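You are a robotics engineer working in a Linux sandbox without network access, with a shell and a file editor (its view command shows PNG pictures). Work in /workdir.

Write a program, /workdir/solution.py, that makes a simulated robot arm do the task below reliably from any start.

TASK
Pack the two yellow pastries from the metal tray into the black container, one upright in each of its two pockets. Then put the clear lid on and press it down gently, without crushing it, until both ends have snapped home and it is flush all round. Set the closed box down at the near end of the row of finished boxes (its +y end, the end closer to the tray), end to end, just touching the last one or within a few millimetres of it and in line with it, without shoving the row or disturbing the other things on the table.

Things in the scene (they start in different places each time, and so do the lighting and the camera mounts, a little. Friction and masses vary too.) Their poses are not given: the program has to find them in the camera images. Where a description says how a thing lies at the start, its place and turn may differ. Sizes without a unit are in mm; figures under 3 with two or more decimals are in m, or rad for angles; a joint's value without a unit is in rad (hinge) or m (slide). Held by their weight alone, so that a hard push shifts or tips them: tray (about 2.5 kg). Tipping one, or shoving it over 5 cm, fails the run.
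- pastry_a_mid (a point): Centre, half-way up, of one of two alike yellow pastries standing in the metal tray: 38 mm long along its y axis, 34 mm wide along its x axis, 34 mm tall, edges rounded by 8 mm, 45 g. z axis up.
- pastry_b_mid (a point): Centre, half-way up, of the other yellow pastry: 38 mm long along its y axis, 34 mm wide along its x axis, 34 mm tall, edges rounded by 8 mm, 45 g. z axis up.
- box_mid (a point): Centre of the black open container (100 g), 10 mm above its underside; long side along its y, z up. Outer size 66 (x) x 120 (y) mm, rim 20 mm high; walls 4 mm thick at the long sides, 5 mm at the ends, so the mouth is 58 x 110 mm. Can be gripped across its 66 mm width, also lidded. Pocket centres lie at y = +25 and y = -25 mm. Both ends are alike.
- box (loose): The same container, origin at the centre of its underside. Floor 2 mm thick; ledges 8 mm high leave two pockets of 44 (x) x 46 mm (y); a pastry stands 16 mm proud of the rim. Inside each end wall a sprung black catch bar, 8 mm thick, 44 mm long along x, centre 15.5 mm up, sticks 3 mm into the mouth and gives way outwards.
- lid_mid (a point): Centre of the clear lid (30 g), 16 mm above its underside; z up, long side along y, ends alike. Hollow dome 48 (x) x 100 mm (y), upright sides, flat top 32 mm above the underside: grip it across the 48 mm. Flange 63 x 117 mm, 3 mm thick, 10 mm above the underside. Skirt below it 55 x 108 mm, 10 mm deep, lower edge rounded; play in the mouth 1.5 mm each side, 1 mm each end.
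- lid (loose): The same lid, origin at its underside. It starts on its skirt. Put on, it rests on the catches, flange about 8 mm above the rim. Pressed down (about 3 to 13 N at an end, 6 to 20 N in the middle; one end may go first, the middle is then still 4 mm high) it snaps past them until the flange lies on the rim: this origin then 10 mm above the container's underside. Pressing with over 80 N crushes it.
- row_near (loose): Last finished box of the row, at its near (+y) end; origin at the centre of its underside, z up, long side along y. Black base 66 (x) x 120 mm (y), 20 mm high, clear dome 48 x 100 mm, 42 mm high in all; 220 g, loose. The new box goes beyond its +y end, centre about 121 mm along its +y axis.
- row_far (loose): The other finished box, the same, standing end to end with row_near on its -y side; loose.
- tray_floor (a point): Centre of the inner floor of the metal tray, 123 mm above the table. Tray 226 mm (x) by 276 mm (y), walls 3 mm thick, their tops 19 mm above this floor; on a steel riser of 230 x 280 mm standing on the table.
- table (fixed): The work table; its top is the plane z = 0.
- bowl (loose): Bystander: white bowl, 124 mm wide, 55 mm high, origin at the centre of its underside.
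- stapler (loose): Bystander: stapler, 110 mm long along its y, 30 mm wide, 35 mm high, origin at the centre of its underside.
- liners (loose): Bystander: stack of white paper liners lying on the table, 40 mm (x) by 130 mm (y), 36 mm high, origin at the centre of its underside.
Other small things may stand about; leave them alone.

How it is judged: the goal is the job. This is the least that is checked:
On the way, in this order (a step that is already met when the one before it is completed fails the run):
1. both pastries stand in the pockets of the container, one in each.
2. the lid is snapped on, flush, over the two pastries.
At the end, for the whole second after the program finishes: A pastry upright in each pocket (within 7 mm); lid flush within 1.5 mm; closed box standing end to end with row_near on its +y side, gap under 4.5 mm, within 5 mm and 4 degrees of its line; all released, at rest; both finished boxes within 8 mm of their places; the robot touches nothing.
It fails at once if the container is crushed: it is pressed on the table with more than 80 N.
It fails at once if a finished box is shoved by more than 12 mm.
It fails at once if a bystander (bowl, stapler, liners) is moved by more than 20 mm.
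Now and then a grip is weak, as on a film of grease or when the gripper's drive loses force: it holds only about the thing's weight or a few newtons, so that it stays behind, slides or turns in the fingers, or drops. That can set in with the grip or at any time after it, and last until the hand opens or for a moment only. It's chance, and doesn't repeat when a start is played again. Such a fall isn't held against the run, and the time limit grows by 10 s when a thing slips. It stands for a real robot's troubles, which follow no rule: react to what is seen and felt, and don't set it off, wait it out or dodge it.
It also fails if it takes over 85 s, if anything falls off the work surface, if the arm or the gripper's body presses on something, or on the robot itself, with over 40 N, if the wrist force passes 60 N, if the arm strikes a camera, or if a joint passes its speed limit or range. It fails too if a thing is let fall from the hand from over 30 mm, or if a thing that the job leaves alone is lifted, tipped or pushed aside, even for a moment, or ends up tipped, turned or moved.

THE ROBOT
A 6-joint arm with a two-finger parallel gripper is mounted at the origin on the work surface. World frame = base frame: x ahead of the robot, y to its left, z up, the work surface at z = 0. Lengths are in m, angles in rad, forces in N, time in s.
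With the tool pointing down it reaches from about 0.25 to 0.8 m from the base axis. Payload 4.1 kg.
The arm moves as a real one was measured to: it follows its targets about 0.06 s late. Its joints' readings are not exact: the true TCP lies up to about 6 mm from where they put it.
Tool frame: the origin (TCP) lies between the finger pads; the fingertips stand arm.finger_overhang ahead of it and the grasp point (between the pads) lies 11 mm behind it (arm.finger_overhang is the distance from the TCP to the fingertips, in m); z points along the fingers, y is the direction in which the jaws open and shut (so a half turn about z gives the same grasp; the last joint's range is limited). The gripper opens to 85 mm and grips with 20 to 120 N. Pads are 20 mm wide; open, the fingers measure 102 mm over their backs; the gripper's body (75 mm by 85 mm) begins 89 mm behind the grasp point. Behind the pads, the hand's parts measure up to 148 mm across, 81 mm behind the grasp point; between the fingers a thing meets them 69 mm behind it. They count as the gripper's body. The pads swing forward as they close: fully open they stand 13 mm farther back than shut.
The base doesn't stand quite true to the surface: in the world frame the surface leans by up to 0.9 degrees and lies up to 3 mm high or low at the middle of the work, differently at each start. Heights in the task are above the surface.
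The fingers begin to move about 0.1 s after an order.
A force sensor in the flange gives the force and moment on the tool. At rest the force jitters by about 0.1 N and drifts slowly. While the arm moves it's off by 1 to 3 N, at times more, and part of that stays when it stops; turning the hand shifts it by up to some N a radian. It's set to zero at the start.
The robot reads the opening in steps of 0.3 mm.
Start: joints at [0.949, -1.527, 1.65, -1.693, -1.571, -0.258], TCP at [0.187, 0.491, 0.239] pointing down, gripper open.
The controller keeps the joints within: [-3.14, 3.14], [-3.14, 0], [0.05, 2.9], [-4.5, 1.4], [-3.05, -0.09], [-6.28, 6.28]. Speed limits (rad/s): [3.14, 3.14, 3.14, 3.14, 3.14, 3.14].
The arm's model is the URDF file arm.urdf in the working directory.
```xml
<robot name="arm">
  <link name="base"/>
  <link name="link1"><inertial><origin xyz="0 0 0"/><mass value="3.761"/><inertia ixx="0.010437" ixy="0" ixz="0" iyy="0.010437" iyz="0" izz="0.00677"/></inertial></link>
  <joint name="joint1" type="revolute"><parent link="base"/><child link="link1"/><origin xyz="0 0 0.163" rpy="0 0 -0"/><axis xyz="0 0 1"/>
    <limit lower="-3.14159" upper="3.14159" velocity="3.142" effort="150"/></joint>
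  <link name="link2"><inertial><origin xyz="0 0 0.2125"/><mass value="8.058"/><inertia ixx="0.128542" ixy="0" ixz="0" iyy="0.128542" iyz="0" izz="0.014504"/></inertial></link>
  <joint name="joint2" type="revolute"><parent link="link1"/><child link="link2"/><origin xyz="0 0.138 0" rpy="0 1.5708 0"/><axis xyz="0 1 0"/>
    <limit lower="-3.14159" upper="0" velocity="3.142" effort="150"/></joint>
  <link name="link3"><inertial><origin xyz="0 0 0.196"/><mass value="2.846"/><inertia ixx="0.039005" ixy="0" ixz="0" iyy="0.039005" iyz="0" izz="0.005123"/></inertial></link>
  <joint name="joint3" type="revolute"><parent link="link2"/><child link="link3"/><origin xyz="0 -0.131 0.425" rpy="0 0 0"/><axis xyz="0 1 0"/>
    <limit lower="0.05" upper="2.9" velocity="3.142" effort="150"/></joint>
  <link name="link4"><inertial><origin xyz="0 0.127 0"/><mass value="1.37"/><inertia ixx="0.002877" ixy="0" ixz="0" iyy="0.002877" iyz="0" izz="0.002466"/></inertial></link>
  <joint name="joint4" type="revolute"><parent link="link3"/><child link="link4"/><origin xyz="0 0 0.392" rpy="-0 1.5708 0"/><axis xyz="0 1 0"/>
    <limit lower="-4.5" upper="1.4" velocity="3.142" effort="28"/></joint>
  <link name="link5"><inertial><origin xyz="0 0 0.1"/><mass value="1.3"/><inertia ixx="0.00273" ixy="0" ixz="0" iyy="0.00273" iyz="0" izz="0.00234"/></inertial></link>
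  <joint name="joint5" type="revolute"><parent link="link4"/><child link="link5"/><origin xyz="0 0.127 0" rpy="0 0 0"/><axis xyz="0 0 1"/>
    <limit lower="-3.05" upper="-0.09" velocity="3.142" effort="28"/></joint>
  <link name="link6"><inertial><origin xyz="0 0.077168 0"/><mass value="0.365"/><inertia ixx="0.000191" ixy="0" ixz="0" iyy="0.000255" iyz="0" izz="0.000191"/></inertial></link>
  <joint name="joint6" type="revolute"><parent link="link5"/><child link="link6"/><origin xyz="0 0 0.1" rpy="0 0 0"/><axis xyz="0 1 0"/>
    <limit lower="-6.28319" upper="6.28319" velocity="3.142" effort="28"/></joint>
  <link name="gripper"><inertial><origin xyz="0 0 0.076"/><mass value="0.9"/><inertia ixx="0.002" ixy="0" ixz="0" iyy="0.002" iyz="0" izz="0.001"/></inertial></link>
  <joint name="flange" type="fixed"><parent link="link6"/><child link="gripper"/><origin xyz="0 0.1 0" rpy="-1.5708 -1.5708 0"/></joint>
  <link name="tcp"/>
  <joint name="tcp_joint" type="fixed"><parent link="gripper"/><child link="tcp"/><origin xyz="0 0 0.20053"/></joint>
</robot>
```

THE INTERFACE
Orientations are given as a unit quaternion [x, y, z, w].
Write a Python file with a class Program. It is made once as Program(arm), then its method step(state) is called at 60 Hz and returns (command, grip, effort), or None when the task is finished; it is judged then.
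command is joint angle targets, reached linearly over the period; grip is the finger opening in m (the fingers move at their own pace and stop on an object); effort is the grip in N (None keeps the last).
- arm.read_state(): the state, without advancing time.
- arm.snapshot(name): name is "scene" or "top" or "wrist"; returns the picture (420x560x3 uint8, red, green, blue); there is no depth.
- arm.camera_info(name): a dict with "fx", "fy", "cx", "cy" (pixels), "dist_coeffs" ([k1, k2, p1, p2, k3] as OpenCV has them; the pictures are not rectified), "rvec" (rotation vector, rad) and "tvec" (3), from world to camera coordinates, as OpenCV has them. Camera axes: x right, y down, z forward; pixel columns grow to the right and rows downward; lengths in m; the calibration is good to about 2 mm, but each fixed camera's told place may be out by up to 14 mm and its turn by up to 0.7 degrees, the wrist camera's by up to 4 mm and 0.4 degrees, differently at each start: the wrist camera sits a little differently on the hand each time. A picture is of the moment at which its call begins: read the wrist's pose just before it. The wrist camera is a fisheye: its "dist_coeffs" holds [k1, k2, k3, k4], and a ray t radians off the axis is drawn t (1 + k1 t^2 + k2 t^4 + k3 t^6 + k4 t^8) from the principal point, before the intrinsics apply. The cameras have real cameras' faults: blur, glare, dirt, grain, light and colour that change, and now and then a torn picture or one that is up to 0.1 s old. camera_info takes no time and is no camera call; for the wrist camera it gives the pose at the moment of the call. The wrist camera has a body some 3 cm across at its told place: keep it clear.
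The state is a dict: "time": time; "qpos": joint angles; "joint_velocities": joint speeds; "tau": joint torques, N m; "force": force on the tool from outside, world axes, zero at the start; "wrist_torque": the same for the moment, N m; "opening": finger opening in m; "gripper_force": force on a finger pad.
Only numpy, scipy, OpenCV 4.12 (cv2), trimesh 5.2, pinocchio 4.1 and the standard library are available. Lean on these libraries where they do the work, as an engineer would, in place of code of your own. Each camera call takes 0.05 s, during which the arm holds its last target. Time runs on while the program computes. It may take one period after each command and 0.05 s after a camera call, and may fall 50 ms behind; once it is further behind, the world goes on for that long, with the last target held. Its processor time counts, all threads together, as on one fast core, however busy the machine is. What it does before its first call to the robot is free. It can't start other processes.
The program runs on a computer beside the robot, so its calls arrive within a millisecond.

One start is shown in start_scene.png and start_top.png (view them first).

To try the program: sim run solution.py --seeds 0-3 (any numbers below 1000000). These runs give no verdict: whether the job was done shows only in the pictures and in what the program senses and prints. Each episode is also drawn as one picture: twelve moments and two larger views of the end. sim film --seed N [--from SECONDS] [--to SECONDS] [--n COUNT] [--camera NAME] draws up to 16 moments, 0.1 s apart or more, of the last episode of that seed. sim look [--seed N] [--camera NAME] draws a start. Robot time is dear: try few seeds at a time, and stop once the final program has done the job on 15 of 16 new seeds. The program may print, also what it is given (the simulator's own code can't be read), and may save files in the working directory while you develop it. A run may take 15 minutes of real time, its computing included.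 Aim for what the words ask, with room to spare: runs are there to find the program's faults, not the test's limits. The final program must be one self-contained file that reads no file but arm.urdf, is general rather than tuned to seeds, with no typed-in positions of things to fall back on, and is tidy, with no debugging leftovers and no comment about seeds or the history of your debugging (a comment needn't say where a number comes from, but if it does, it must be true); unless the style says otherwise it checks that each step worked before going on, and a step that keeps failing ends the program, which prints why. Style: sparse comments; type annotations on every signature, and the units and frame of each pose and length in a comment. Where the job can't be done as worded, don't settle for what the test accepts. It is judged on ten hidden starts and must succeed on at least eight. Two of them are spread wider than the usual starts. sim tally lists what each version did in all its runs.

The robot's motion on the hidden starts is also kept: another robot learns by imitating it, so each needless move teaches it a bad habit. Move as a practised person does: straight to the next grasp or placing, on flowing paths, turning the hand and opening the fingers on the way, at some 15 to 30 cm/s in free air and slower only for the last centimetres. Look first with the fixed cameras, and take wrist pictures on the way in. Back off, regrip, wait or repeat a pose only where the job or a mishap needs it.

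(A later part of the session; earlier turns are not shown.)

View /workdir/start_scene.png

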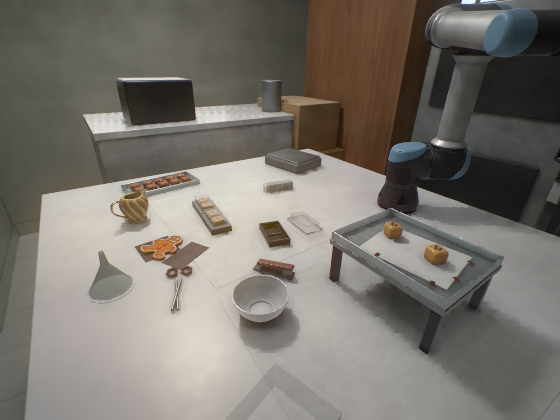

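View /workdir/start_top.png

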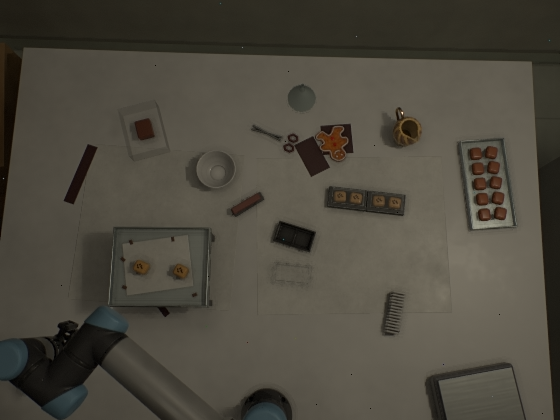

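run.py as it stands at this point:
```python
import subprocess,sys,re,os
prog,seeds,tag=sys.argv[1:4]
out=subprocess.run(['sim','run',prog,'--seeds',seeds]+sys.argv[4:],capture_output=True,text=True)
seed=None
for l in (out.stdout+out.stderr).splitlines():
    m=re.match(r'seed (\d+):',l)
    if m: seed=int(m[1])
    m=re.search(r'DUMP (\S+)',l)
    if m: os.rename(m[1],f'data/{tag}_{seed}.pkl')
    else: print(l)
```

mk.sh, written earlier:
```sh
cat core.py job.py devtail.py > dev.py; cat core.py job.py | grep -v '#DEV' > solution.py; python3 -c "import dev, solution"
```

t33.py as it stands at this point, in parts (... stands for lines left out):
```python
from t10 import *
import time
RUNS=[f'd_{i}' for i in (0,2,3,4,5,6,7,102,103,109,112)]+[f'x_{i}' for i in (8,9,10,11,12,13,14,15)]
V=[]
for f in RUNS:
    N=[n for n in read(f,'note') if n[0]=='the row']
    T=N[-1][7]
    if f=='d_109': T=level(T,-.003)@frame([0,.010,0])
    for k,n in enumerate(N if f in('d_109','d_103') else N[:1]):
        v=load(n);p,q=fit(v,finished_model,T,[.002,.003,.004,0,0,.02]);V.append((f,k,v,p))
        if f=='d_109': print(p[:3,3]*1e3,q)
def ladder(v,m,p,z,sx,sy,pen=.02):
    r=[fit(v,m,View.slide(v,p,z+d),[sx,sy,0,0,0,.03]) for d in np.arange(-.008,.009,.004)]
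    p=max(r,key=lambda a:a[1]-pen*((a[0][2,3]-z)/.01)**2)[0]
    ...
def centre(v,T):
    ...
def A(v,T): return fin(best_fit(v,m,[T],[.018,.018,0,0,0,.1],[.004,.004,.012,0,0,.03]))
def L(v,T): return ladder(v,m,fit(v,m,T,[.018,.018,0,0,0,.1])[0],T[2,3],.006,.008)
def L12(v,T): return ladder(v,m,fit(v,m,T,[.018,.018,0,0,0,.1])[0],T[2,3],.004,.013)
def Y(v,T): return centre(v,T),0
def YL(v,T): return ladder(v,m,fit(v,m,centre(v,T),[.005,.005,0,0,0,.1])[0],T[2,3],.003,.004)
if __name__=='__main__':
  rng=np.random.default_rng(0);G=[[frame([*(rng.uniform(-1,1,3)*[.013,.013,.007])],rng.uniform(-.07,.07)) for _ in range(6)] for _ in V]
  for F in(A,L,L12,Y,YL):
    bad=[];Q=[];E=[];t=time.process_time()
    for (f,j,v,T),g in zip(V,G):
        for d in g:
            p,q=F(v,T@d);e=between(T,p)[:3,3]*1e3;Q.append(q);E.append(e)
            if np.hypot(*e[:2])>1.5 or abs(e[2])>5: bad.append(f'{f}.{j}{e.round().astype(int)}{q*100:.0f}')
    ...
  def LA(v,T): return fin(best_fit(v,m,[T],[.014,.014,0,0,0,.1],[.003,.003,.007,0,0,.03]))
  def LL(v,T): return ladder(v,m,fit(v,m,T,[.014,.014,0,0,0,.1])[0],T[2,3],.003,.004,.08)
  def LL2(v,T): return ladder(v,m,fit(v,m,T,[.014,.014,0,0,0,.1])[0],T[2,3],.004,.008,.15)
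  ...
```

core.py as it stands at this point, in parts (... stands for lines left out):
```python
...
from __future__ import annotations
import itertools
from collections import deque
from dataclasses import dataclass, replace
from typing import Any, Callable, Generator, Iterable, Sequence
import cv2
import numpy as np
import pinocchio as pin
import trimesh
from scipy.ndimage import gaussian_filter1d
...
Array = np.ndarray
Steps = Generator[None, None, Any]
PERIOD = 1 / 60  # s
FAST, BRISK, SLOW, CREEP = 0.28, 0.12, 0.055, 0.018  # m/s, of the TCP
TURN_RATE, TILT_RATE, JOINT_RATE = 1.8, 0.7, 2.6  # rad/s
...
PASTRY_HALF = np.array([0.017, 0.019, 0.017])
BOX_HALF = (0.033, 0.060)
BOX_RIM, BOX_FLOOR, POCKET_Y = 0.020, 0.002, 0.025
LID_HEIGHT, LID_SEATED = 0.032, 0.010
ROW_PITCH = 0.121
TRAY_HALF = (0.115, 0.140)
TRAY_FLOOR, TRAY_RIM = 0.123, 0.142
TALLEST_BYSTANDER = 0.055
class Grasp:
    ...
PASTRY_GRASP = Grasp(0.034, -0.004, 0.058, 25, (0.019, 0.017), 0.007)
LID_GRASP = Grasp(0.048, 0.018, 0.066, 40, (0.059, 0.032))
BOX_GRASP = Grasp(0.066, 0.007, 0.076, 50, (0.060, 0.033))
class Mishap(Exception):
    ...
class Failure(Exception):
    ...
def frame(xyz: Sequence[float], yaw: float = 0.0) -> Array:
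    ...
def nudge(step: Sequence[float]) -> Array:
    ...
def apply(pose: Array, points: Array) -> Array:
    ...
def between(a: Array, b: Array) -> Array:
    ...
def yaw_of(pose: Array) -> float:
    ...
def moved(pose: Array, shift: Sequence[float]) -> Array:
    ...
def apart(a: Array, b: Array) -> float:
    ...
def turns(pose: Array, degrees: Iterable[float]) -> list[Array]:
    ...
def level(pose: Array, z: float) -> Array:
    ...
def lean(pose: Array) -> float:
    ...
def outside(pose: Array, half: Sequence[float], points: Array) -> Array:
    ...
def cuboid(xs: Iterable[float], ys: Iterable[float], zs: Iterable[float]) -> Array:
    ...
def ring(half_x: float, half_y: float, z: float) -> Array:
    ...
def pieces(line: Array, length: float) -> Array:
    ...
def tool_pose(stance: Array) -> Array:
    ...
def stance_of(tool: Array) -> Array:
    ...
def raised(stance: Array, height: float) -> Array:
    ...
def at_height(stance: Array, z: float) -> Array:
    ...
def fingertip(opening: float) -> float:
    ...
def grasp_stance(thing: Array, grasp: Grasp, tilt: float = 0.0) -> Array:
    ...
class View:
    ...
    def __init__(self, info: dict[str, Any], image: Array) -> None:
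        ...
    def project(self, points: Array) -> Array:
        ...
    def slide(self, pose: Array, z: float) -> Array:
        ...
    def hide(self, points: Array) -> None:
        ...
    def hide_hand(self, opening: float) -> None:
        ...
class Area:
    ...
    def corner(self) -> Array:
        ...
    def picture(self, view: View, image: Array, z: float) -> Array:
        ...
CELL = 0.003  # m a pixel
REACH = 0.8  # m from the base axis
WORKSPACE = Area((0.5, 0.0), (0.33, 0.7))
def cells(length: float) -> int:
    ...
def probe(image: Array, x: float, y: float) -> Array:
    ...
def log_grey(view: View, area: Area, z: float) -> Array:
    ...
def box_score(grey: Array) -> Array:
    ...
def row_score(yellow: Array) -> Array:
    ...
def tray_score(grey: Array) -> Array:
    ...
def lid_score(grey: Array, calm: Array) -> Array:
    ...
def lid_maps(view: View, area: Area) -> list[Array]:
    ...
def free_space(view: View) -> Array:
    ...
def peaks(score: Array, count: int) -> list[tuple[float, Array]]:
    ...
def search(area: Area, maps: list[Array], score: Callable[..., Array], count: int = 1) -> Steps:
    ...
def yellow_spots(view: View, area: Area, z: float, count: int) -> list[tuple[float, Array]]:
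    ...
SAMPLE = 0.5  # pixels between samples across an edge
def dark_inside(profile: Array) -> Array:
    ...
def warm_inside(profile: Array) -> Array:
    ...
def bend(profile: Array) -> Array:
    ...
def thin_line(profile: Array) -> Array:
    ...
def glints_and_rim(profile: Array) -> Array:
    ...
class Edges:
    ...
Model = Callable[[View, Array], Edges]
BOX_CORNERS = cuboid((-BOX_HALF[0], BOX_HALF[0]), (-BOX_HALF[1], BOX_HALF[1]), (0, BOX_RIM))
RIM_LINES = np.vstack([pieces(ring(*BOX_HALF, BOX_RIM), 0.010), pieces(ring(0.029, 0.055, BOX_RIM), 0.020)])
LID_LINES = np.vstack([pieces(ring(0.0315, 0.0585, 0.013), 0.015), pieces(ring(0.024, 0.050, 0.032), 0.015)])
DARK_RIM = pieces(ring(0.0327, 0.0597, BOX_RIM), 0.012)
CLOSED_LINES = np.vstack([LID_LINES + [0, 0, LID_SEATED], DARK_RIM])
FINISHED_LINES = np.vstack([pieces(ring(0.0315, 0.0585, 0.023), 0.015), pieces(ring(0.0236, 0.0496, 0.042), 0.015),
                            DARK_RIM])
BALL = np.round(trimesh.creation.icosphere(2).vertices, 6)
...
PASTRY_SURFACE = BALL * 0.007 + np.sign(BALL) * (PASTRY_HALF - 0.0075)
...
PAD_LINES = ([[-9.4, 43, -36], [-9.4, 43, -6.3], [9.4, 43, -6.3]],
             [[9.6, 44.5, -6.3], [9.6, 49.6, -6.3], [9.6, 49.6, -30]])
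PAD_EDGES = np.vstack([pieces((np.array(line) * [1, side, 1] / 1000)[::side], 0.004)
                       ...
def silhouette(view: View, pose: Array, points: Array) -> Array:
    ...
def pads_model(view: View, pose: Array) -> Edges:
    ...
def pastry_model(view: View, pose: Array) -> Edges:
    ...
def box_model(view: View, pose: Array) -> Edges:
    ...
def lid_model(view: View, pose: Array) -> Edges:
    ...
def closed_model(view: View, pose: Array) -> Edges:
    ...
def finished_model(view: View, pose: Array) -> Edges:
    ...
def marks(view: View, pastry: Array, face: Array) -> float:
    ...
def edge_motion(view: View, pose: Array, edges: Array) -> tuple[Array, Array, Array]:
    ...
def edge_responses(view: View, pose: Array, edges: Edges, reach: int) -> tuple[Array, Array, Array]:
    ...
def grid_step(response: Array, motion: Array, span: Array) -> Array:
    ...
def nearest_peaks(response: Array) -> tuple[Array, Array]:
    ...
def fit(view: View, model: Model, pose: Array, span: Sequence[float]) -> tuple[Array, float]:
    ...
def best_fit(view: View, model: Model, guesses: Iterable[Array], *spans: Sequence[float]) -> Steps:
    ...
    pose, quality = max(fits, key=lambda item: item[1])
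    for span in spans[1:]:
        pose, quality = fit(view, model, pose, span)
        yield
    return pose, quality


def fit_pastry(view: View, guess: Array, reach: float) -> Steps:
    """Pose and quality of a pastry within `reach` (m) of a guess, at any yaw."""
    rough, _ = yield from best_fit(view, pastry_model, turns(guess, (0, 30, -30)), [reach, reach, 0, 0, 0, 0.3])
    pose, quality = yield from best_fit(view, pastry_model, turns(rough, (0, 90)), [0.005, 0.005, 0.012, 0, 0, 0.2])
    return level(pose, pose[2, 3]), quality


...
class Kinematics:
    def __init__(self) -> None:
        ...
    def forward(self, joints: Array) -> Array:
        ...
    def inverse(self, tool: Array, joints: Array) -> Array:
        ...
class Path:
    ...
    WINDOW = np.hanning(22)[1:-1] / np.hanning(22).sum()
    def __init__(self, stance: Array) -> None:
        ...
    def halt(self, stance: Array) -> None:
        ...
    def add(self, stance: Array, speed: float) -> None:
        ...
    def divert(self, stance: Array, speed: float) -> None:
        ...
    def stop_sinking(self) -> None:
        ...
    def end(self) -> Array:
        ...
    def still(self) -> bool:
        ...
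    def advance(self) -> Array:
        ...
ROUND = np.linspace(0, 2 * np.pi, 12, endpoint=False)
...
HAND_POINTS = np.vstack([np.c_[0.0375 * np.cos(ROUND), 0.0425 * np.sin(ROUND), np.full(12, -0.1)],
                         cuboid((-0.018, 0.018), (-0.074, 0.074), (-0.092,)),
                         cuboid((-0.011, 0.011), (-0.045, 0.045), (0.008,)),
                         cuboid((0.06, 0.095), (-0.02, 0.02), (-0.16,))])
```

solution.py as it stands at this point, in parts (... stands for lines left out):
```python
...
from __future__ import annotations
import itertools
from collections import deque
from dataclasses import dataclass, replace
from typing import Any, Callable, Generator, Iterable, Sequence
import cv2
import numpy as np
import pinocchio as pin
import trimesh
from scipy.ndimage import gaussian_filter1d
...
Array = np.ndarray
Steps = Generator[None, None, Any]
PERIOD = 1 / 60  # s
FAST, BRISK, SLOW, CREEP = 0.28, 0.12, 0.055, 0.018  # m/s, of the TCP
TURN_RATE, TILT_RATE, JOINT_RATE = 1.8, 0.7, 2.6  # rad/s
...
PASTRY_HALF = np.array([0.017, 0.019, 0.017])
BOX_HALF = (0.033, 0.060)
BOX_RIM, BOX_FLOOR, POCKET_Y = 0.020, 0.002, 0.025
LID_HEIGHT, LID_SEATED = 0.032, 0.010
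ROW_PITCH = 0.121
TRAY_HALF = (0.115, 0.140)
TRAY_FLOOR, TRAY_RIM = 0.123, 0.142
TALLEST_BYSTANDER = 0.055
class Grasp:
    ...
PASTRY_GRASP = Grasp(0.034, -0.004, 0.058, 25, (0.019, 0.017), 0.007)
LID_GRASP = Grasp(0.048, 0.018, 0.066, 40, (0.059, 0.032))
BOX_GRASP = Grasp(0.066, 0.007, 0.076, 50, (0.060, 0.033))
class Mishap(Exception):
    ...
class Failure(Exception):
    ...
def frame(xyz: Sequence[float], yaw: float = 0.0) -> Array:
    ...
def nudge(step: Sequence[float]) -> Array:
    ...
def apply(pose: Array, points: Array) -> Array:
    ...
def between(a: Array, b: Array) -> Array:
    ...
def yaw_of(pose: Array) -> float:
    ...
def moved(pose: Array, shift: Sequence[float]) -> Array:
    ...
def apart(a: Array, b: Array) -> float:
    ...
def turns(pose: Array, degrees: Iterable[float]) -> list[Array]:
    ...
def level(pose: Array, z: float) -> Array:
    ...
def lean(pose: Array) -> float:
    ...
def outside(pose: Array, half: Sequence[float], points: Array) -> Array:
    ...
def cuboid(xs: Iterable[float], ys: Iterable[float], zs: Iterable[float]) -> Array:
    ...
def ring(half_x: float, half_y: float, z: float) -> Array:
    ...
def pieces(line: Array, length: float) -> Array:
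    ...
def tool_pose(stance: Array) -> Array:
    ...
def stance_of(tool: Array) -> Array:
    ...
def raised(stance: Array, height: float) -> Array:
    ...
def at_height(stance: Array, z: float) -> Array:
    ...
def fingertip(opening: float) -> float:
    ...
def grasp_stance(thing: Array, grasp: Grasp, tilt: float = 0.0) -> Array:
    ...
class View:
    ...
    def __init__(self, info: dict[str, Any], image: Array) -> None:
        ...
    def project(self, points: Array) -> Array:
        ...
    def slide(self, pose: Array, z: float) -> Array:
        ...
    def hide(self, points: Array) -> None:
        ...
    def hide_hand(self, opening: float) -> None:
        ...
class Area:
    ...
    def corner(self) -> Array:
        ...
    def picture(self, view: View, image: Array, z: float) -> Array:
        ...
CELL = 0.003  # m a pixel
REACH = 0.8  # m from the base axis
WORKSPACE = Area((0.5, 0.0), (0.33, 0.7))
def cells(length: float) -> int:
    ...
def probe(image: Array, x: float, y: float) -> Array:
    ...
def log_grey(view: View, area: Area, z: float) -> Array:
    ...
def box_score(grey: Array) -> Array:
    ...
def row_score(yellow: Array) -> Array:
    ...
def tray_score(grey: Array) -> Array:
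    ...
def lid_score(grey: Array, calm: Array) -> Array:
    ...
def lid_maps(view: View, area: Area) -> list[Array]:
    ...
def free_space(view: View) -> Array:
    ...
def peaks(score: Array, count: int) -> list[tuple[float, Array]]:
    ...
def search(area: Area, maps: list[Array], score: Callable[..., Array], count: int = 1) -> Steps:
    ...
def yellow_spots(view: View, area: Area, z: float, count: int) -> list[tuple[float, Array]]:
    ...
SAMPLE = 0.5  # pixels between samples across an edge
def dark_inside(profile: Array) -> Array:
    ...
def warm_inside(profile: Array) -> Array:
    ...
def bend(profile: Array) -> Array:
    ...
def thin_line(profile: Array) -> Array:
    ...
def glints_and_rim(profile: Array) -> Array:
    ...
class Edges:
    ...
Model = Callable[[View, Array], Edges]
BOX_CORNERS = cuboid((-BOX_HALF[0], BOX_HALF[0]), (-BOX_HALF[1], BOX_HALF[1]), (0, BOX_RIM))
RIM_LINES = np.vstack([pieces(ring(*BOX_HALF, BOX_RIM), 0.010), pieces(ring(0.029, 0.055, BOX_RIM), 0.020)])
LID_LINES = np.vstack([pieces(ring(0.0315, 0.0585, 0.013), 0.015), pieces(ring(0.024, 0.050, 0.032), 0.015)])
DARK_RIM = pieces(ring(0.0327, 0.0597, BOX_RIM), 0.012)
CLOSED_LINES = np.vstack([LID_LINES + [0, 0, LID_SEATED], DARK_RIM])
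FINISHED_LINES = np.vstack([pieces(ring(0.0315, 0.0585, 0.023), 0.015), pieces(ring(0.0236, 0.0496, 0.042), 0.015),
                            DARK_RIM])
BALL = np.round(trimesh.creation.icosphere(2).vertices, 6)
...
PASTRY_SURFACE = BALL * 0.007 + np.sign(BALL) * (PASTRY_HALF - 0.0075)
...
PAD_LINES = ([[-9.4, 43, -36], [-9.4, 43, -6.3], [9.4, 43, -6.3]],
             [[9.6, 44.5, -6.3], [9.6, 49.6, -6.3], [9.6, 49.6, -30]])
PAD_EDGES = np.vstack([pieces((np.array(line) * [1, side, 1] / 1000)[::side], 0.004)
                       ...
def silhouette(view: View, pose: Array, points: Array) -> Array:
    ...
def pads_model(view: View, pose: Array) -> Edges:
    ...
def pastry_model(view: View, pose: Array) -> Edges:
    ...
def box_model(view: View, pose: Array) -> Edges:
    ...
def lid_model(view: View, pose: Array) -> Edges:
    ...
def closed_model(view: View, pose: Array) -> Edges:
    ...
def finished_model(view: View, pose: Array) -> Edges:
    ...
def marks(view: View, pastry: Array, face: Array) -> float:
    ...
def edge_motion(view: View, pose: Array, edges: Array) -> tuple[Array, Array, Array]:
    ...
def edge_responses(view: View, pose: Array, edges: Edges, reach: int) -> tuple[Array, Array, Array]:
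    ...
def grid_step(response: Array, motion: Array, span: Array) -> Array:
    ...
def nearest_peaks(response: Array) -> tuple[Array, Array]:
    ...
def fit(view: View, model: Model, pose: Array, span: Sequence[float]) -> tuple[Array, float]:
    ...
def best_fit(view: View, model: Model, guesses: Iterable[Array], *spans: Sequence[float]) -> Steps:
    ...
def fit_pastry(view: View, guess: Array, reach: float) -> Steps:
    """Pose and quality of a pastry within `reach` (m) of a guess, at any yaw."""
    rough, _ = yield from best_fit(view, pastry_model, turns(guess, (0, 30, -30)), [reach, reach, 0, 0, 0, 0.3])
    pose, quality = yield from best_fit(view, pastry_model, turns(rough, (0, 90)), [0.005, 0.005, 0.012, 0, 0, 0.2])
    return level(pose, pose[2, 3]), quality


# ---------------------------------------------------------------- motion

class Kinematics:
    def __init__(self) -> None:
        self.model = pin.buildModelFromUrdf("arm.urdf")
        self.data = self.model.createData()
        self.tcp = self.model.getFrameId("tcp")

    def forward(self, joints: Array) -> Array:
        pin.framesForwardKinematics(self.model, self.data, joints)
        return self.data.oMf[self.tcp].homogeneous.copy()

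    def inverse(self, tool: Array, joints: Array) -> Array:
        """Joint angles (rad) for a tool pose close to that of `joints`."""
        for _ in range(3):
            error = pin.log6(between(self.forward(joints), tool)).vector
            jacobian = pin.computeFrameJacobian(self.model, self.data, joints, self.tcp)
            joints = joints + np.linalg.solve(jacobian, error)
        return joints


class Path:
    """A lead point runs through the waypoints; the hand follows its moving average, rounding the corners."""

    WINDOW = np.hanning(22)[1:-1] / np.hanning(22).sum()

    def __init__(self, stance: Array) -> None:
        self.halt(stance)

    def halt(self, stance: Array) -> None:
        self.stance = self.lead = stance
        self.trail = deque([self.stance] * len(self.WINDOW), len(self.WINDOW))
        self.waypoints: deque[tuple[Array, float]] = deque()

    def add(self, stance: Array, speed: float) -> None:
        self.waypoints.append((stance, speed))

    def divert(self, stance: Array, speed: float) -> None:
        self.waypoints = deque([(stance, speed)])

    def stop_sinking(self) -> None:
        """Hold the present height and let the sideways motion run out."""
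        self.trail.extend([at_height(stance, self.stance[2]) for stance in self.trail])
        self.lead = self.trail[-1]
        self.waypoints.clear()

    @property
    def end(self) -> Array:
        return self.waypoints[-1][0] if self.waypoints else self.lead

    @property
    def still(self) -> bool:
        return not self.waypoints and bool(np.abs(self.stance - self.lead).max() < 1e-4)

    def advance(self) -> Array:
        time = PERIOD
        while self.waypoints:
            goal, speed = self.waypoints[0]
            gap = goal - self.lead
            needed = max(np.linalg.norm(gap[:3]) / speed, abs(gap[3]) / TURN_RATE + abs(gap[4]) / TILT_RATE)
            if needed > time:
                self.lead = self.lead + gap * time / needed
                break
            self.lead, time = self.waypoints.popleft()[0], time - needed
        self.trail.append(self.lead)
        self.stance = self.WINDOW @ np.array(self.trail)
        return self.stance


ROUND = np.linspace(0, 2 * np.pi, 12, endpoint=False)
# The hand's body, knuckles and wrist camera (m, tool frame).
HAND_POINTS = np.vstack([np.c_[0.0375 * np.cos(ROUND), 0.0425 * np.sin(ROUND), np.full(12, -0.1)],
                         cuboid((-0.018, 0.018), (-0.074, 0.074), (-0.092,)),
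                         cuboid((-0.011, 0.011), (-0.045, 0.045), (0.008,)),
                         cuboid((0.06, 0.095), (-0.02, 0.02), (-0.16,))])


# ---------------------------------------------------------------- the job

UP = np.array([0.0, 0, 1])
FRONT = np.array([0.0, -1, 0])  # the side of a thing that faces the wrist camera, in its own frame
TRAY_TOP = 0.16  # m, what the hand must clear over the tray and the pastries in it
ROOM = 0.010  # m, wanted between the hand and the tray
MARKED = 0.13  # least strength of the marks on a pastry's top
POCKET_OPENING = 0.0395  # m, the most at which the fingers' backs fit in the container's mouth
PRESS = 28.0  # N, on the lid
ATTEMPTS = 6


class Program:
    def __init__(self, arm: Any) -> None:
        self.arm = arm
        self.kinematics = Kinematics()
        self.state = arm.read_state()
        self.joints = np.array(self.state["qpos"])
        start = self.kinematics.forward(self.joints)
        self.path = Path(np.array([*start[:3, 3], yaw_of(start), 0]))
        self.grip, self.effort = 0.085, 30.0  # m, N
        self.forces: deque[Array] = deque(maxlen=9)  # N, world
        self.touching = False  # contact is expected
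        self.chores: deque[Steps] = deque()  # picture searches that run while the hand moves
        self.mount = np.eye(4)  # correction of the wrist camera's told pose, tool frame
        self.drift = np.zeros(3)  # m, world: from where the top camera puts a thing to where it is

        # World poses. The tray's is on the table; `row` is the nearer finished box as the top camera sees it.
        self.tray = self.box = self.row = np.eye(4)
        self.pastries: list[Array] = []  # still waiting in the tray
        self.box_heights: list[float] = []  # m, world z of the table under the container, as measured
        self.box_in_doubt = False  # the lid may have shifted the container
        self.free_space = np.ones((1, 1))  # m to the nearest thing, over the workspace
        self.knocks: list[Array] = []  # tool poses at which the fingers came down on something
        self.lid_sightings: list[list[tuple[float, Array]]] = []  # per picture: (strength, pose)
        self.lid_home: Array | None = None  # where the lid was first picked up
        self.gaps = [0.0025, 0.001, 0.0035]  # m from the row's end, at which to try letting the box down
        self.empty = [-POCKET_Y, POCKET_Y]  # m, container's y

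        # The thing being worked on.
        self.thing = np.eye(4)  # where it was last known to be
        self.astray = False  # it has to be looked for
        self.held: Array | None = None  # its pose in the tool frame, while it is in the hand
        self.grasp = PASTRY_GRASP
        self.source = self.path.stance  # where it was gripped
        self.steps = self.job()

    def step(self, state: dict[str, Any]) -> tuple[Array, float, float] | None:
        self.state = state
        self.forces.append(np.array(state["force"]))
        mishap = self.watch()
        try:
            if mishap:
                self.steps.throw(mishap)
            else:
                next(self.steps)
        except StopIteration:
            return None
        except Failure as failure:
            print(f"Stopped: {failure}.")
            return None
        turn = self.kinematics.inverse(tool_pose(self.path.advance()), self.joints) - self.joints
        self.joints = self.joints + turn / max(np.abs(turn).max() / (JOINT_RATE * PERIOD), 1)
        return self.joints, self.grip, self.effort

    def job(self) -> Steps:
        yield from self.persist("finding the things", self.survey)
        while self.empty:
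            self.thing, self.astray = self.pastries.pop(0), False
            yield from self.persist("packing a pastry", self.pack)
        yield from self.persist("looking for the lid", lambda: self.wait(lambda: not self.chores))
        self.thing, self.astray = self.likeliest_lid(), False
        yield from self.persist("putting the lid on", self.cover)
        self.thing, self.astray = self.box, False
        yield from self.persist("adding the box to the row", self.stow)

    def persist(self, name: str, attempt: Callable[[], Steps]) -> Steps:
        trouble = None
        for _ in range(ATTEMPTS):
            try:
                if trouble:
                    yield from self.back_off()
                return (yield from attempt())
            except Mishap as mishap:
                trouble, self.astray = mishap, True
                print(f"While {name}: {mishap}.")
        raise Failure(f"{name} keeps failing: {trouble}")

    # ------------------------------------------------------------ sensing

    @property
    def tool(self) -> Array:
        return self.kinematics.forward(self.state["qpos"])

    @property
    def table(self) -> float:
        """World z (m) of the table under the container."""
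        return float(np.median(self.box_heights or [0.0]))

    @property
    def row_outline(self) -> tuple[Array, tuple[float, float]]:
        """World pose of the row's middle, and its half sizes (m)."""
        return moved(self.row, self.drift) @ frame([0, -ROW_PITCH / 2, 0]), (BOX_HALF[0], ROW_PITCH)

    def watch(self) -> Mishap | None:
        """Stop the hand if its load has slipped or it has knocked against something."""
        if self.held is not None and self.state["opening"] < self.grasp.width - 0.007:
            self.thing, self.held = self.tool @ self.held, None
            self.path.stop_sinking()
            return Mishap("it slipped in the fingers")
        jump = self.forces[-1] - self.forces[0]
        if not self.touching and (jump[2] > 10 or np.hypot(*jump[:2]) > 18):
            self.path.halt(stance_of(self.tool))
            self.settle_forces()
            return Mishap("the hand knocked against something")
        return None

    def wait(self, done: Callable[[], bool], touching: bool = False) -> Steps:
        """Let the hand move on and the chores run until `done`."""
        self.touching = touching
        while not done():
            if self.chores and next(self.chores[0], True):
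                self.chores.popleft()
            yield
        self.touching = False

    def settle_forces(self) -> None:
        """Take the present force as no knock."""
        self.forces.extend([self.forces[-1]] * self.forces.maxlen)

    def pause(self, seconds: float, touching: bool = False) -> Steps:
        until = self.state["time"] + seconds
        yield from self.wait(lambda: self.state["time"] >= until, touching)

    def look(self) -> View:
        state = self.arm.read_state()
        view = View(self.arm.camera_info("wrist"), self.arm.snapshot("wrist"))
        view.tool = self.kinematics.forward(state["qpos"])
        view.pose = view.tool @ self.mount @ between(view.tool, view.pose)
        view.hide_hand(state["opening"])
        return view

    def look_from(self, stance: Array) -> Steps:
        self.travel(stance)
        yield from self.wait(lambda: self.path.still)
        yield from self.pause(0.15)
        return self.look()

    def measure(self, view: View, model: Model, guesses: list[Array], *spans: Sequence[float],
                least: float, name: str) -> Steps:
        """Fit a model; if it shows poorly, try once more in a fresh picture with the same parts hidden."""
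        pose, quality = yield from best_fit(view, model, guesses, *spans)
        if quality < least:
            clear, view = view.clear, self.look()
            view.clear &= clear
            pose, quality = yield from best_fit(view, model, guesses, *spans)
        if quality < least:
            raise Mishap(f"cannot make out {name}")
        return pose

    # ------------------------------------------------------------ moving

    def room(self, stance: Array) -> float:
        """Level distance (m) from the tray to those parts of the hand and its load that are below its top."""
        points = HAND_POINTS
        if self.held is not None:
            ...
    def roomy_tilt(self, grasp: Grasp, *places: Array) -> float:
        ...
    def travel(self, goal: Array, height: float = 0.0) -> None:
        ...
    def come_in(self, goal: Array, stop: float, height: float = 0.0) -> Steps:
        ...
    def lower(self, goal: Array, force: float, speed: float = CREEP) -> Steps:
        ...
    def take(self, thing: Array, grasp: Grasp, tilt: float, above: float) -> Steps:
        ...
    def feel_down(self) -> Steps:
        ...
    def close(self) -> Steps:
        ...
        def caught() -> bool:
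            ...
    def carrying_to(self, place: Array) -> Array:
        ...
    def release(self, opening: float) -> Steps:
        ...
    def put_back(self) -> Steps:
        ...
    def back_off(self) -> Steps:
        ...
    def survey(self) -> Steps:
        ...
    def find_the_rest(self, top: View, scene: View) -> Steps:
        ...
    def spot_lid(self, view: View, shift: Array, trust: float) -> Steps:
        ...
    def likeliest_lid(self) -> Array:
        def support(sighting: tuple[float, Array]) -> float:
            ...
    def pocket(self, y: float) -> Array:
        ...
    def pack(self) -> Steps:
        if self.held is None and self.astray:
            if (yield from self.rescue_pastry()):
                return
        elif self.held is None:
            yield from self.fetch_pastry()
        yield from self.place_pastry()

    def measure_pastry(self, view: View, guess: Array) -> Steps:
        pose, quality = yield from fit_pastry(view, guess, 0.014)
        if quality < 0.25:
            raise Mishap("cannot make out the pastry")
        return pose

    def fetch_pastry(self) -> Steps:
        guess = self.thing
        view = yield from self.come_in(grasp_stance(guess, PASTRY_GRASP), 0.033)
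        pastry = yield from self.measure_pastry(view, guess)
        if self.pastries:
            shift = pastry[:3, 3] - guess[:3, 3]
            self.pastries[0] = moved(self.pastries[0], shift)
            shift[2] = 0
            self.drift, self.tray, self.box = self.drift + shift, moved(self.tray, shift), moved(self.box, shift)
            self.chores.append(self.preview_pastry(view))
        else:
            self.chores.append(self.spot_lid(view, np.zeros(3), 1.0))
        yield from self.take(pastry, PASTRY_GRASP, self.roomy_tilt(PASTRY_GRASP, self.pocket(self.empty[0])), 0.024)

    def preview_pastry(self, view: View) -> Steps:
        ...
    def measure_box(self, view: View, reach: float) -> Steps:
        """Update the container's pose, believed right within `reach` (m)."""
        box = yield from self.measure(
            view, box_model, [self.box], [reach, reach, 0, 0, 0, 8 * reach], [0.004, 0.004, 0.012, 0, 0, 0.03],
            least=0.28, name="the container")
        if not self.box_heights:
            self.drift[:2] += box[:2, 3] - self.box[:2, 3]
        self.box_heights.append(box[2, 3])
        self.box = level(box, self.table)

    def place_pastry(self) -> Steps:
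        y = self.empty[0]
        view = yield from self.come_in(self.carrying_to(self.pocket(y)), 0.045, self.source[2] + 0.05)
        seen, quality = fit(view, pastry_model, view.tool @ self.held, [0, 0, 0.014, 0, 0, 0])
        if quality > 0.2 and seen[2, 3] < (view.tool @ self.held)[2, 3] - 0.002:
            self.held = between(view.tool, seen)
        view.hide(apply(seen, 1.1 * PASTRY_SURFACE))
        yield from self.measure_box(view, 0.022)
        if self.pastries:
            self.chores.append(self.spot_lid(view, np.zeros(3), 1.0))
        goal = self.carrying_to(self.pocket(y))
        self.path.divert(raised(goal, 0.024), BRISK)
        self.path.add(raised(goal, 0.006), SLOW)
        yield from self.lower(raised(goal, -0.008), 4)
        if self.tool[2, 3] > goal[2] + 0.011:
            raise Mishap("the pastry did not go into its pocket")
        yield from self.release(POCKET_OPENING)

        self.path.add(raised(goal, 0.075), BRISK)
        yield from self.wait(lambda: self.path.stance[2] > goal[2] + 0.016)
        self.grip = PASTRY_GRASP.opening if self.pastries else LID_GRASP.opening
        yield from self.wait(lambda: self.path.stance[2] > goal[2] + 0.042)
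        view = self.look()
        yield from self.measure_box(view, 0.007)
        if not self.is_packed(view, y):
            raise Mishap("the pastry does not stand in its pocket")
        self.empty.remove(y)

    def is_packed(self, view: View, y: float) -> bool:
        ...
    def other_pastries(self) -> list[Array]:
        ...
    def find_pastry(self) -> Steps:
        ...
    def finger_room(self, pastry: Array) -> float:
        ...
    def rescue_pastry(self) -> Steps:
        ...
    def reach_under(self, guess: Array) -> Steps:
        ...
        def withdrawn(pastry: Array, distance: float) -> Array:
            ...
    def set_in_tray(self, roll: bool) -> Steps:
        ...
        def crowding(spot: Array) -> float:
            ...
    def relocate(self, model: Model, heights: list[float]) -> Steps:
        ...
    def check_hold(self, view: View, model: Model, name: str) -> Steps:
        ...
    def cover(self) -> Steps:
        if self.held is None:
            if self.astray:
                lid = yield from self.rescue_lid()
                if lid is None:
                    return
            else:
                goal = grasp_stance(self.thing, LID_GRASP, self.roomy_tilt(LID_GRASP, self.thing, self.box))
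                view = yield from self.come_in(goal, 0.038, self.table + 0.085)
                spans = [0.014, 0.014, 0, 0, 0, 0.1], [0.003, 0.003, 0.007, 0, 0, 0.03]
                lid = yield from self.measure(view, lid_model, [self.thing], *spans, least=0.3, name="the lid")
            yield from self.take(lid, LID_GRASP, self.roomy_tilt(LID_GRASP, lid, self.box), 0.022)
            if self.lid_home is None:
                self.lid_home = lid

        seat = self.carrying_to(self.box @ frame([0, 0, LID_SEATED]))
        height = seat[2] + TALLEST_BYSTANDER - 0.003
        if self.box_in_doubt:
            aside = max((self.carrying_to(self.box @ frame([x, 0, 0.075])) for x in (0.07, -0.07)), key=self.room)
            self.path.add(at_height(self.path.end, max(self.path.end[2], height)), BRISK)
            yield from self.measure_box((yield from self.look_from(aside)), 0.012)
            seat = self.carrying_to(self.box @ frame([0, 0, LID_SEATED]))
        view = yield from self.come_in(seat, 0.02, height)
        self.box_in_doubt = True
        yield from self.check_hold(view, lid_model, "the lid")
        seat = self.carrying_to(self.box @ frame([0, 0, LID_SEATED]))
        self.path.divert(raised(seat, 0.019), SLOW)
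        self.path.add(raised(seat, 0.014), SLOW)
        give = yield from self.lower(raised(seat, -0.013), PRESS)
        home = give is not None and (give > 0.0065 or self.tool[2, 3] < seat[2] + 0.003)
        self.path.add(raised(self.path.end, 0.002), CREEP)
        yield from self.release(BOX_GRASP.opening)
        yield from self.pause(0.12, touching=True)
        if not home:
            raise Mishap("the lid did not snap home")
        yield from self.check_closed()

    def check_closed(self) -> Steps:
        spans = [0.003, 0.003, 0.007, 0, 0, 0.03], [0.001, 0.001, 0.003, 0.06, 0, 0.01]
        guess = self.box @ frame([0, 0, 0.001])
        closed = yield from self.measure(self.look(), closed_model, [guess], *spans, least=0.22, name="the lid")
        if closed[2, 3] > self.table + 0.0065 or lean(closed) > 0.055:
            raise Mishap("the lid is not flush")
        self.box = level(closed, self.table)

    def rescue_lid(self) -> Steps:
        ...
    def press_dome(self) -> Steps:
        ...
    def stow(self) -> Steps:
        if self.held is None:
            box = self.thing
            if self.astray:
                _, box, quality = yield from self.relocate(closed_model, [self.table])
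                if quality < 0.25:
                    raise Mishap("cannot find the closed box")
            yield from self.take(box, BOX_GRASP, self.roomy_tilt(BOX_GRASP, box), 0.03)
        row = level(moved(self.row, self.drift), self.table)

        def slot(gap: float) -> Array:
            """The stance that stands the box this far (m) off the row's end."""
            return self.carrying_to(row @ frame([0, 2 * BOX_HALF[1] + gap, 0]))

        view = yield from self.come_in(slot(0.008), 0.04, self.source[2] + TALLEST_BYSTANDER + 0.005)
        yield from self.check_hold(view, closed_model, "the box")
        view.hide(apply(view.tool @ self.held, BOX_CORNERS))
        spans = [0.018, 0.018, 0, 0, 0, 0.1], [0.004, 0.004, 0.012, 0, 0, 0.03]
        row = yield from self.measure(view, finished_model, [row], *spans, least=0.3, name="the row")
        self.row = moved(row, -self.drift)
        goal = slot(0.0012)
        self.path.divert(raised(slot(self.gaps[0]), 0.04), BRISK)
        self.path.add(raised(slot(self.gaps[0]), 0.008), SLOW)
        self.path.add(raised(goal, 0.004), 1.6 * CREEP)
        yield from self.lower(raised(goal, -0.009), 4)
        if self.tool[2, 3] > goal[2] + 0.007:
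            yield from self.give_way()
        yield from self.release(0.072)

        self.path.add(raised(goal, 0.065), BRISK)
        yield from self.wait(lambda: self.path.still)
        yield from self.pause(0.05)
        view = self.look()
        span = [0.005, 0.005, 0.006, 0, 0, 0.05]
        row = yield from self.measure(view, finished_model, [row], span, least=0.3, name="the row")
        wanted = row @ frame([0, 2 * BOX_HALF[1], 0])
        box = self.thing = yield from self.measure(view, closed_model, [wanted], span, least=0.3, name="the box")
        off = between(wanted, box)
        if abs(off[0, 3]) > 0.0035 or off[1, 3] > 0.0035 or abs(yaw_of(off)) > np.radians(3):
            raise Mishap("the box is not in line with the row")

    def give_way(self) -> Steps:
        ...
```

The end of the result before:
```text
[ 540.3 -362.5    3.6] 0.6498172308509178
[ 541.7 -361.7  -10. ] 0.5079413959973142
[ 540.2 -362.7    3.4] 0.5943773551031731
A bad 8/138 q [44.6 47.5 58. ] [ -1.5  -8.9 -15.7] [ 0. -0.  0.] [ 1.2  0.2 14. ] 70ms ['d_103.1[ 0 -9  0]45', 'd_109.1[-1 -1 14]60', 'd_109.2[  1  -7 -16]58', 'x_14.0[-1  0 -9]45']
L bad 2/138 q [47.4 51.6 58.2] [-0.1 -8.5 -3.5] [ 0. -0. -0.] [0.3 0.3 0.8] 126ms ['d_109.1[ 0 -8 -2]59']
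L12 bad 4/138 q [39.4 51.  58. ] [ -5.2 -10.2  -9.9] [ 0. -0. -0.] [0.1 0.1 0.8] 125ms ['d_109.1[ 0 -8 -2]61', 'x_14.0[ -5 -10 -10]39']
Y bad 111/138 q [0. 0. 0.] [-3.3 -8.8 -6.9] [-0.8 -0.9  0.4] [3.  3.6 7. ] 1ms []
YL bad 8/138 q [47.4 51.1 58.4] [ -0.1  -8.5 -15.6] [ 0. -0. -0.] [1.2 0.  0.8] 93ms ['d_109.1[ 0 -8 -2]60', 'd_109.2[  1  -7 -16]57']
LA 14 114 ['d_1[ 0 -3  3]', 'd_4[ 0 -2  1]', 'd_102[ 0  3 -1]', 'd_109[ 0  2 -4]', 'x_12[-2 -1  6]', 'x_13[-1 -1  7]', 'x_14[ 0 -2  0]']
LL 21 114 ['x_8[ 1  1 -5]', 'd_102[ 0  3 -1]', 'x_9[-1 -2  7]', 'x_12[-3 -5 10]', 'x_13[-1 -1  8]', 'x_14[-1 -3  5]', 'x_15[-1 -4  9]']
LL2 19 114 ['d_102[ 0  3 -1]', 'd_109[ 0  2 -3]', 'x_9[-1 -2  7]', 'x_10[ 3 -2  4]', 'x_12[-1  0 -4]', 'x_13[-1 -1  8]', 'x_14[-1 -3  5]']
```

```bash
cd /workdir && sed -i 's/T=level(T,-.003)@frame(\[0,.010,0\])/T=frame([.5403,-.3625,.0035],yaw_of(T))/' t33.py && cat > t34.py <<'EOF'
import t33
from t33 import *
END=pieces(ring(*BOX_HALF,BOX_RIM)[3:],.006)
def resp(p):
    n=len(FINISHED_LINES);return np.vstack([glints_and_rim(p[:n]),dark_inside(p[n:])])
def em(v,T): return Edges(np.vstack([FINISHED_LINES,END]),v.grey,resp)
rng=np.random.default_rng(0);G=[[frame([*(rng.uniform(-1,1,3)*[.013,.013,.008])],rng.uniform(-.07,.07)) for _ in range(12 if a[0]=='d_109' else 4)] for a in V]
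for mm,F in((finished_model,L),(finished_model,Y),(finished_model,YL),(em,A),(em,L)):
    t33.m=mm;bad=[];Q=[];E=[]
    for (f,j,v,T),g in zip(V,G):
        for d in g:
            p,q=F(v,T@d);e=between(T,p)[:3,3]*1e3;Q.append(q);E.append(e)
            if np.hypot(*e[:2])>1.5 or abs(e[2])>5: bad.append(f'{f}.{j}{e.round().astype(int)}{q*100:.0f}')
    print(f'{mm.__name__} {F.__name__} bad {len(bad)}/{len(Q)} q',np.percentile(Q,[0,5,50])*100,np.min(E,0),np.median(E,0),np.max(E,0),list({b.split('[')[0]:b for b in bad}.values())[:12*(F is not Y)])
EOF
python3 t34.py
```

```text
[ 540.3 -362.5    3.6] 0.6499112678137133
[ 540.3 -362.5    4. ] 0.5905933067827729
[ 540.2 -362.7    3.6] 0.5939548197630219
finished_model L bad 0/116 q [47.5 52.2 59.2] [-0.1 -0.  -0.7] [-0. -0. -0.] [0.  0.  0.8] []
finished_model Y bad 99/116 q [0. 0. 0.] [-3.2 -5.4 -7.8] [-0.7 -0.9  1.4] [2.9 3.  8. ] []
finished_model YL bad 7/116 q [44.7 51.7 59. ] [ -0.1  -8.9 -16. ] [ 0. -0. -0.] [1.4 0.  0.8] ['d_103.1[ 0 -9  0]45', 'd_109.0[ 0 -8  0]52', 'd_109.1[  1  -8 -16]61', 'd_109.2[  1  -7 -16]57']
em A bad 4/116 q [43.4 47.5 54.2] [ -0.  -12.3 -15.9] [-0.   0.1  0.1] [1.2 1.1 1. ] ['d_109.0[ 0 -8  0]45', 'd_109.2[  1  -7 -16]49', 'x_15.0[  0 -12   0]43']
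em L bad 1/116 q [43.3 48.1 54.3] [ -0.  -12.3  -1. ] [-0.   0.1  0.1] [0.  1.1 1. ] ['x_15.0[  0 -12   0]43']
```

```bash
cd /workdir && cat > ed11.py <<'EOF'
import re
c=open('core.py').read(); j=open('job.py').read()
def R(s,a,b):
    assert s.count(a)==1,(s.count(a),a)
    return s.replace(a,b)
def between(s,a,b,new):
    i=s.index(a);k=s.index(b,i);return s[:i]+new+s[k:]
c=R(c,'''def fit_pastry(''','''def fit_box(view: View, model: Model, guess: Array, reach: float, turn: float) -> Steps:
    """Pose and quality of a box within `reach` (m) and `turn` (rad) of a guess.

    At a wrong height its parallel lines pass for one another, so several heights are tried.
    """
    rough, _ = yield from best_fit(view, model, [guess], [reach, reach, 0, 0, 0, turn])
    rungs = []
    for rise in np.linspace(-0.008, 0.008, 5):
        span = [min(reach, 0.006), min(reach, 0.009), 0, 0, 0, 0.03]
        pose, quality = yield from best_fit(view, model, [view.slide(rough, guess[2, 3] + rise)], span)
        rungs.append((pose, quality - 200 * rise ** 2))
    best, _ = max(rungs, key=lambda item: item[1])
    return fit(view, model, best, [0.0015, 0.002, 0.003, 0, 0, 0.01])


def fit_pastry(''')
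j=between(j,"    def measure(self","    # ------------------------------------------------------------ moving",'''    def measure(self, view: View, method: Callable[..., Steps], *args: Any, least: float, name: str) -> Steps:
        """Fit a thing; if it shows poorly, try once more in a fresh picture with the same parts hidden."""
        pose, quality = yield from method(view, *args)
        if quality < least:
            clear, view = view.clear, self.look()
            view.clear &= clear
            pose, quality = yield from method(view, *args)
        self.note(name, view, args[0] if callable(args[0]) else pastry_model, pose, quality, np.reshape(args[int(callable(args[0]))], (-1, 4, 4))[0])  #DEV
        if quality < least:
            raise Mishap(f"cannot make out {name}")
        return pose

''')
j=between(j,"    def measure_pastry","    def fetch_pastry",'''    def measure_pastry(self, view: View, guess: Array) -> Steps:
        return (yield from self.measure(view, fit_pastry, guess, 0.014, least=0.25, name="the pastry"))

''')
j=R(j,'''            view, box_model, [self.box], [reach, reach, 0, 0, 0, 8 * reach], [0.004, 0.004, 0.012, 0, 0, 0.03],
            least=0.28, name="the container")''','''            view, fit_box, box_model, self.box, reach, 8 * reach, least=0.28, name="the container")''')
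j=R(j,'''            shift[2] = 0
            self.drift, self.tray, self.box = self.drift + shift, moved(self.tray, shift), moved(self.box, shift)
''','''            self.box = moved(self.box, shift * [1, 1, 0.5])
            shift[2] = 0
            self.drift, self.tray = self.drift + shift, moved(self.tray, shift)
''')
j=R(j,"np.median(self.box_heights or [0.0])","np.median(self.box_heights or [self.box[2, 3]])")
j=R(j,"        yield from self.measure_box(view, 0.022)\n","        yield from self.measure_box(view, 0.003 if self.box_heights else 0.022)\n")
j=R(j,"yield from self.measure_box(view, 0.007)","yield from self.measure_box(view, 0.009)")
j=R(j,'''self.measure(view, lid_model, [self.thing], *spans, least=0.3, name="the lid")''','''self.measure(
                    view, best_fit, lid_model, [self.thing], *spans, least=0.3, name="the lid")''')
j=R(j,'''self.measure(self.look(), closed_model, [guess], *spans, least=0.22, name="the lid")''','''self.measure(
            self.look(), best_fit, closed_model, [guess], *spans, least=0.22, name="the lid")''')
j=R(j,'''        spans = [0.018, 0.018, 0, 0, 0, 0.1], [0.004, 0.004, 0.012, 0, 0, 0.03]
        row = yield from self.measure(view, finished_model, [row], *spans, least=0.3, name="the row")''','''        row = yield from self.measure(view, fit_box, finished_model, row, 0.018, 0.1, least=0.3, name="the row")''')
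j=R(j,"self.measure(view, finished_model, [row], span,","self.measure(view, best_fit, finished_model, [row], span,")
j=R(j,'''        box = self.thing = yield from self.measure(view, closed_model, [wanted], span, least=0.3, name="the box")
        off = between(wanted, box)''','''        self.thing = yield from self.measure(view, best_fit, closed_model, [wanted], span, least=0.3, name="the box")
        off = between(wanted, self.thing)''')
j=R(j,"come_in(slot(0.008), 0.04,","come_in(slot(0.014), 0.04,")
open('core.py','w').write(c);open('job.py','w').write(j)
EOF
python3 ed11.py && sh mk.sh && (python3 run.py dev.py 109 e; python3 run.py dev.py 112 e) | grep -v -e 'lid?' -e spots -e rows -e boxes -e other -e take; cat gr.py | head -20; python3 gr.py e_109 e_112
```

```text
seed 109: ran (25.2 s)
  peaks (forces smoothed over 0.04 s; joint_speed as a share of its limit): {'wrist_N': 33.96, 'joint_speed': 0.45}
  printed:
    0.00 pads [191.4 489.5 239.5] 68.8 q=0.60 [ 0.6  4.7 -0.3] [-0.   0.   0.4]
    2.42 the pastry [625.  325.2 135.1] -15.3 q=0.57 [ 6.5 -3.8 -4.9] [  0.   -0.  -15.3]
    3.32 grip 32.5 26.6
    5.57 held [545.4 -95.3  81.3] 30.0 q=0.52 [-0.   0.   0.9] [0. 0. 0.]
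    5.72 the container [526.7 -76.8  -1.4] 27.6 q=0.57 [-7.   0.4  1.1] [ 0.  -0.  -2.4]
    7.12 lower 7.9 2.2
    7.97 the container [525.  -77.   -2.9] 26.6 q=0.50 [-1.6  0.6 -1.5] [ 0. -0. -1.]
    7.97 packed 0.58 [536.5 -98.9  16.1] 27.3 q=0.54 [0.5 0.3 0. ] [0.  0.  0.7]
    9.75 the pastry [589.4 202.1 132.7] -16.6 q=0.64 [-0.5 -0.4 -2.3] [0.  0.  0.7]
    10.62 grip 32.5 26.6
    12.32 held [513.8 -54.8  83.4] 26.6 q=0.37 [0. 0. 2.] [-0. -0.  0.]
    12.47 the container [525.4 -77.6  -0.6] 26.9 q=0.58 [ 0.1 -0.7  1.5] [0.  0.  0.3]
    13.65 lower 0.0 5.9
    14.48 the container [525.4 -77.6  -1.8] 26.6 q=0.54 [-0.  -0.  -0.4] [ 0.  -0.  -0.2]
    14.48 packed 0.55 [515.1 -56.6  17.2] 27.3 q=0.43 [ 0.2 -1.5  0. ] [0.  0.  0.6]
    15.48 the lid [434.3  47.3  -3.4] 18.6 q=0.40 [-0.1 -4.9 -1.8] [0.  0.  0.5]
    16.38 grip 45.5 39.9
    17.67 hold [525.1 -77.5  47.6] 26.5 q=0.65 [-0.1  0.3 -0.4] [ 0.   0.  -0.2]
    18.95 lower 8.0 12.8
    19.30 the lid [526.3 -78.4   1.7] 26.9 q=0.43 [ 0.4 -1.1  2.3] [-0.7 -0.   0.3]
    20.00 grip 62.7 52.4
    21.28 hold [ 539.8 -232.8   59.1] -4.8 q=0.56 [-0.7  0.5  1.7] [-0.   0.   0.2]
    21.48 the row [ 540.3 -362.6    3.7] -8.0 q=0.66 [10.9  5.2  5.3] [ 0. -0. -3.]
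    22.82 lower 0.0 8.6
    23.88 the row [ 540.2 -362.5    3.9] -8.0 q=0.60 [-0.1  0.1  0.2] [ 0. -0. -0.]
    23.90 the box [ 556.8 -243.     2.4] -8.2 q=0.51 [-0.2  0.6 -1.5] [ 0.  -0.  -0.2]
seed 109 drawn, picture: /workdir/pics/film_70_109.png
1 run
seed 112: ran (26.12 s)
  peaks (forces smoothed over 0.04 s; joint_speed as a share of its limit): {'wrist_N': 37.59, 'joint_speed': 0.5}
  printed:
    0.00 pads [190.  489.8 240.2] 69.3 q=0.49 [ 0.4  3.3 -1. ] [ 0.   0.  -0.1]
    2.32 the pastry [443.9 426.2 130.9] 13.5 q=0.63 [ 6.9 -4.8 -9.1] [ 0.   0.  13.5]
    3.25 grip 32.5 26.8
    6.03 held [ 495.4 -157.3   78.2] 15.0 q=0.24 [-0.   0.  -0.9] [-0.  0. -0.]
    6.18 the container [ 486.  -133.8   -7.1] 11.0 q=0.51 [-3.1  0.  -2.6] [ 0. -0. -4.]
    7.10 lower 0.0 11.1
    7.88 the container [ 485.5 -133.8   -7.8] 11.7 q=0.51 [-0.5  0.1 -0.7] [0.  0.  0.8]
    7.88 packed 0.56 [ 492.2 -156.9   11.2] 11.5 q=0.45 [1.8 1.  0. ] [ 0.  -0.  -0.2]
    10.23 the pastry [416.8 316.4 128.8] -18.3 q=0.65 [-0.4 -0.7 -2.1] [0.  0.  0.2]
    11.10 grip 32.5 26.3
    13.35 held [ 480.3 -109.4   76.4] 11.7 q=0.40 [-0.   0.   0.4] [ 0. -0. -0.]
    13.50 the container [ 485.5 -134.1   -6.1] 11.6 q=0.59 [-0.1 -0.4  1.3] [ 0.  -0.  -0.1]
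    14.57 lower 0.0 7.9
    15.38 the container [ 485.6 -134.3   -6.9] 11.6 q=0.58 [ 0.1 -0.1  0.2] [ 0. -0. -0.]
    15.38 packed 0.57 [ 482.  -109.7   12.1] 11.6 q=0.40 [ 1.4 -0.3  0. ] [ 0. -0. -0.]
    16.45 the lid [438.   27.8  -8.4] 11.9 q=0.62 [ 0.7 -6.7 -1.4] [0.  0.  0.3]
    17.35 grip 45.5 39.8
    18.68 hold [ 485.4 -134.2   41.9] 11.7 q=0.74 [-0.1  0.2 -0.6] [-0.   0.   0.1]
    20.18 lower 11.4 8.8
    20.53 the lid [ 486.7 -134.6   -5.9] 11.6 q=0.56 [ 1.1 -0.5  0.1] [-0.2  0.  -0.1]
    21.18 grip 62.9 51.1
    22.22 hold [ 567.8 -159.7   52. ] -5.0 q=0.68 [0.2 0.  0.3] [-0. -0. -0.]
    22.42 the row [ 556.8 -300.4   -4.9] -4.9 q=0.66 [ 1.4 -7.   2.1] [0.  0.  0.1]
    23.73 lower 0.0 8.7
    24.80 the row [ 556.8 -300.4   -4.9] -4.8 q=0.66 [-0.1 -0.1  0. ] [0.  0.  0.1]
    24.82 the box [ 567.  -179.7   -4.7] -5.0 q=0.65 [0.1 1.2 0.2] [ 0.  -0.  -0.2]
seed 112 drawn, picture: /workdir/pics/film_71_112.png
1 run
import sys
from notes import read
for f in sys.argv[1:]:
    last=None;print(f)
    for st,p,g,c in read(f,'log'):
        k=(st['opening']*1e3,st['gripper_force'])
        if g==0 and k[1]>0.5 and (last is None or abs(k[0]-last[0])>.5 or abs(k[1]-last[1])>3): print(f"  {st['time']:.2f} z={p[2]*1e3:.0f} o={k[0]:.1f} f={k[1]:.1f}",end=';');last=k
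        if g>0 and last: print();last=None
    print(' max cpu',sorted([round(l[3]*1e3) for l in read(f,'log')])[-12:])
e_109
  3.28 z=138 o=32.5 f=25.8;  3.55 z=164 o=32.8 f=19.9;  3.57 z=168 o=33.1 f=14.4;  6.95 z=17 o=33.1 f=17.5;
  10.58 z=136 o=32.5 f=26.5;
  16.33 z=20 o=47.6 f=3.9;  16.35 z=20 o=45.7 f=38.5;  18.88 z=31 o=45.5 f=42.6;
  19.95 z=7 o=65.1 f=12.3;  19.97 z=7 o=63.2 f=45.9;  19.98 z=7 o=62.7 f=52.8;
 max cpu [16, 17, 18, 18, 19, 21, 22, 25, 25, 25, 26, 94]
e_112
  3.22 z=134 o=32.5 f=25.7;
  11.07 z=132 o=32.5 f=26.1;
  17.30 z=15 o=47.6 f=4.2;  17.32 z=15 o=45.7 f=38.4;  17.67 z=62 o=46.0 f=34.1;  17.68 z=65 o=46.3 f=27.8;  19.65 z=30 o=46.3 f=30.9;  19.75 z=28 o=45.5 f=45.8;
  21.13 z=2 o=65.1 f=12.6;  21.15 z=2 o=63.2 f=45.9;  21.17 z=2 o=62.9 f=51.2;  21.30 z=6 o=62.4 f=55.3;
 max cpu [19, 19, 20, 20, 20, 20, 22, 22, 27, 29, 30, 92]
```

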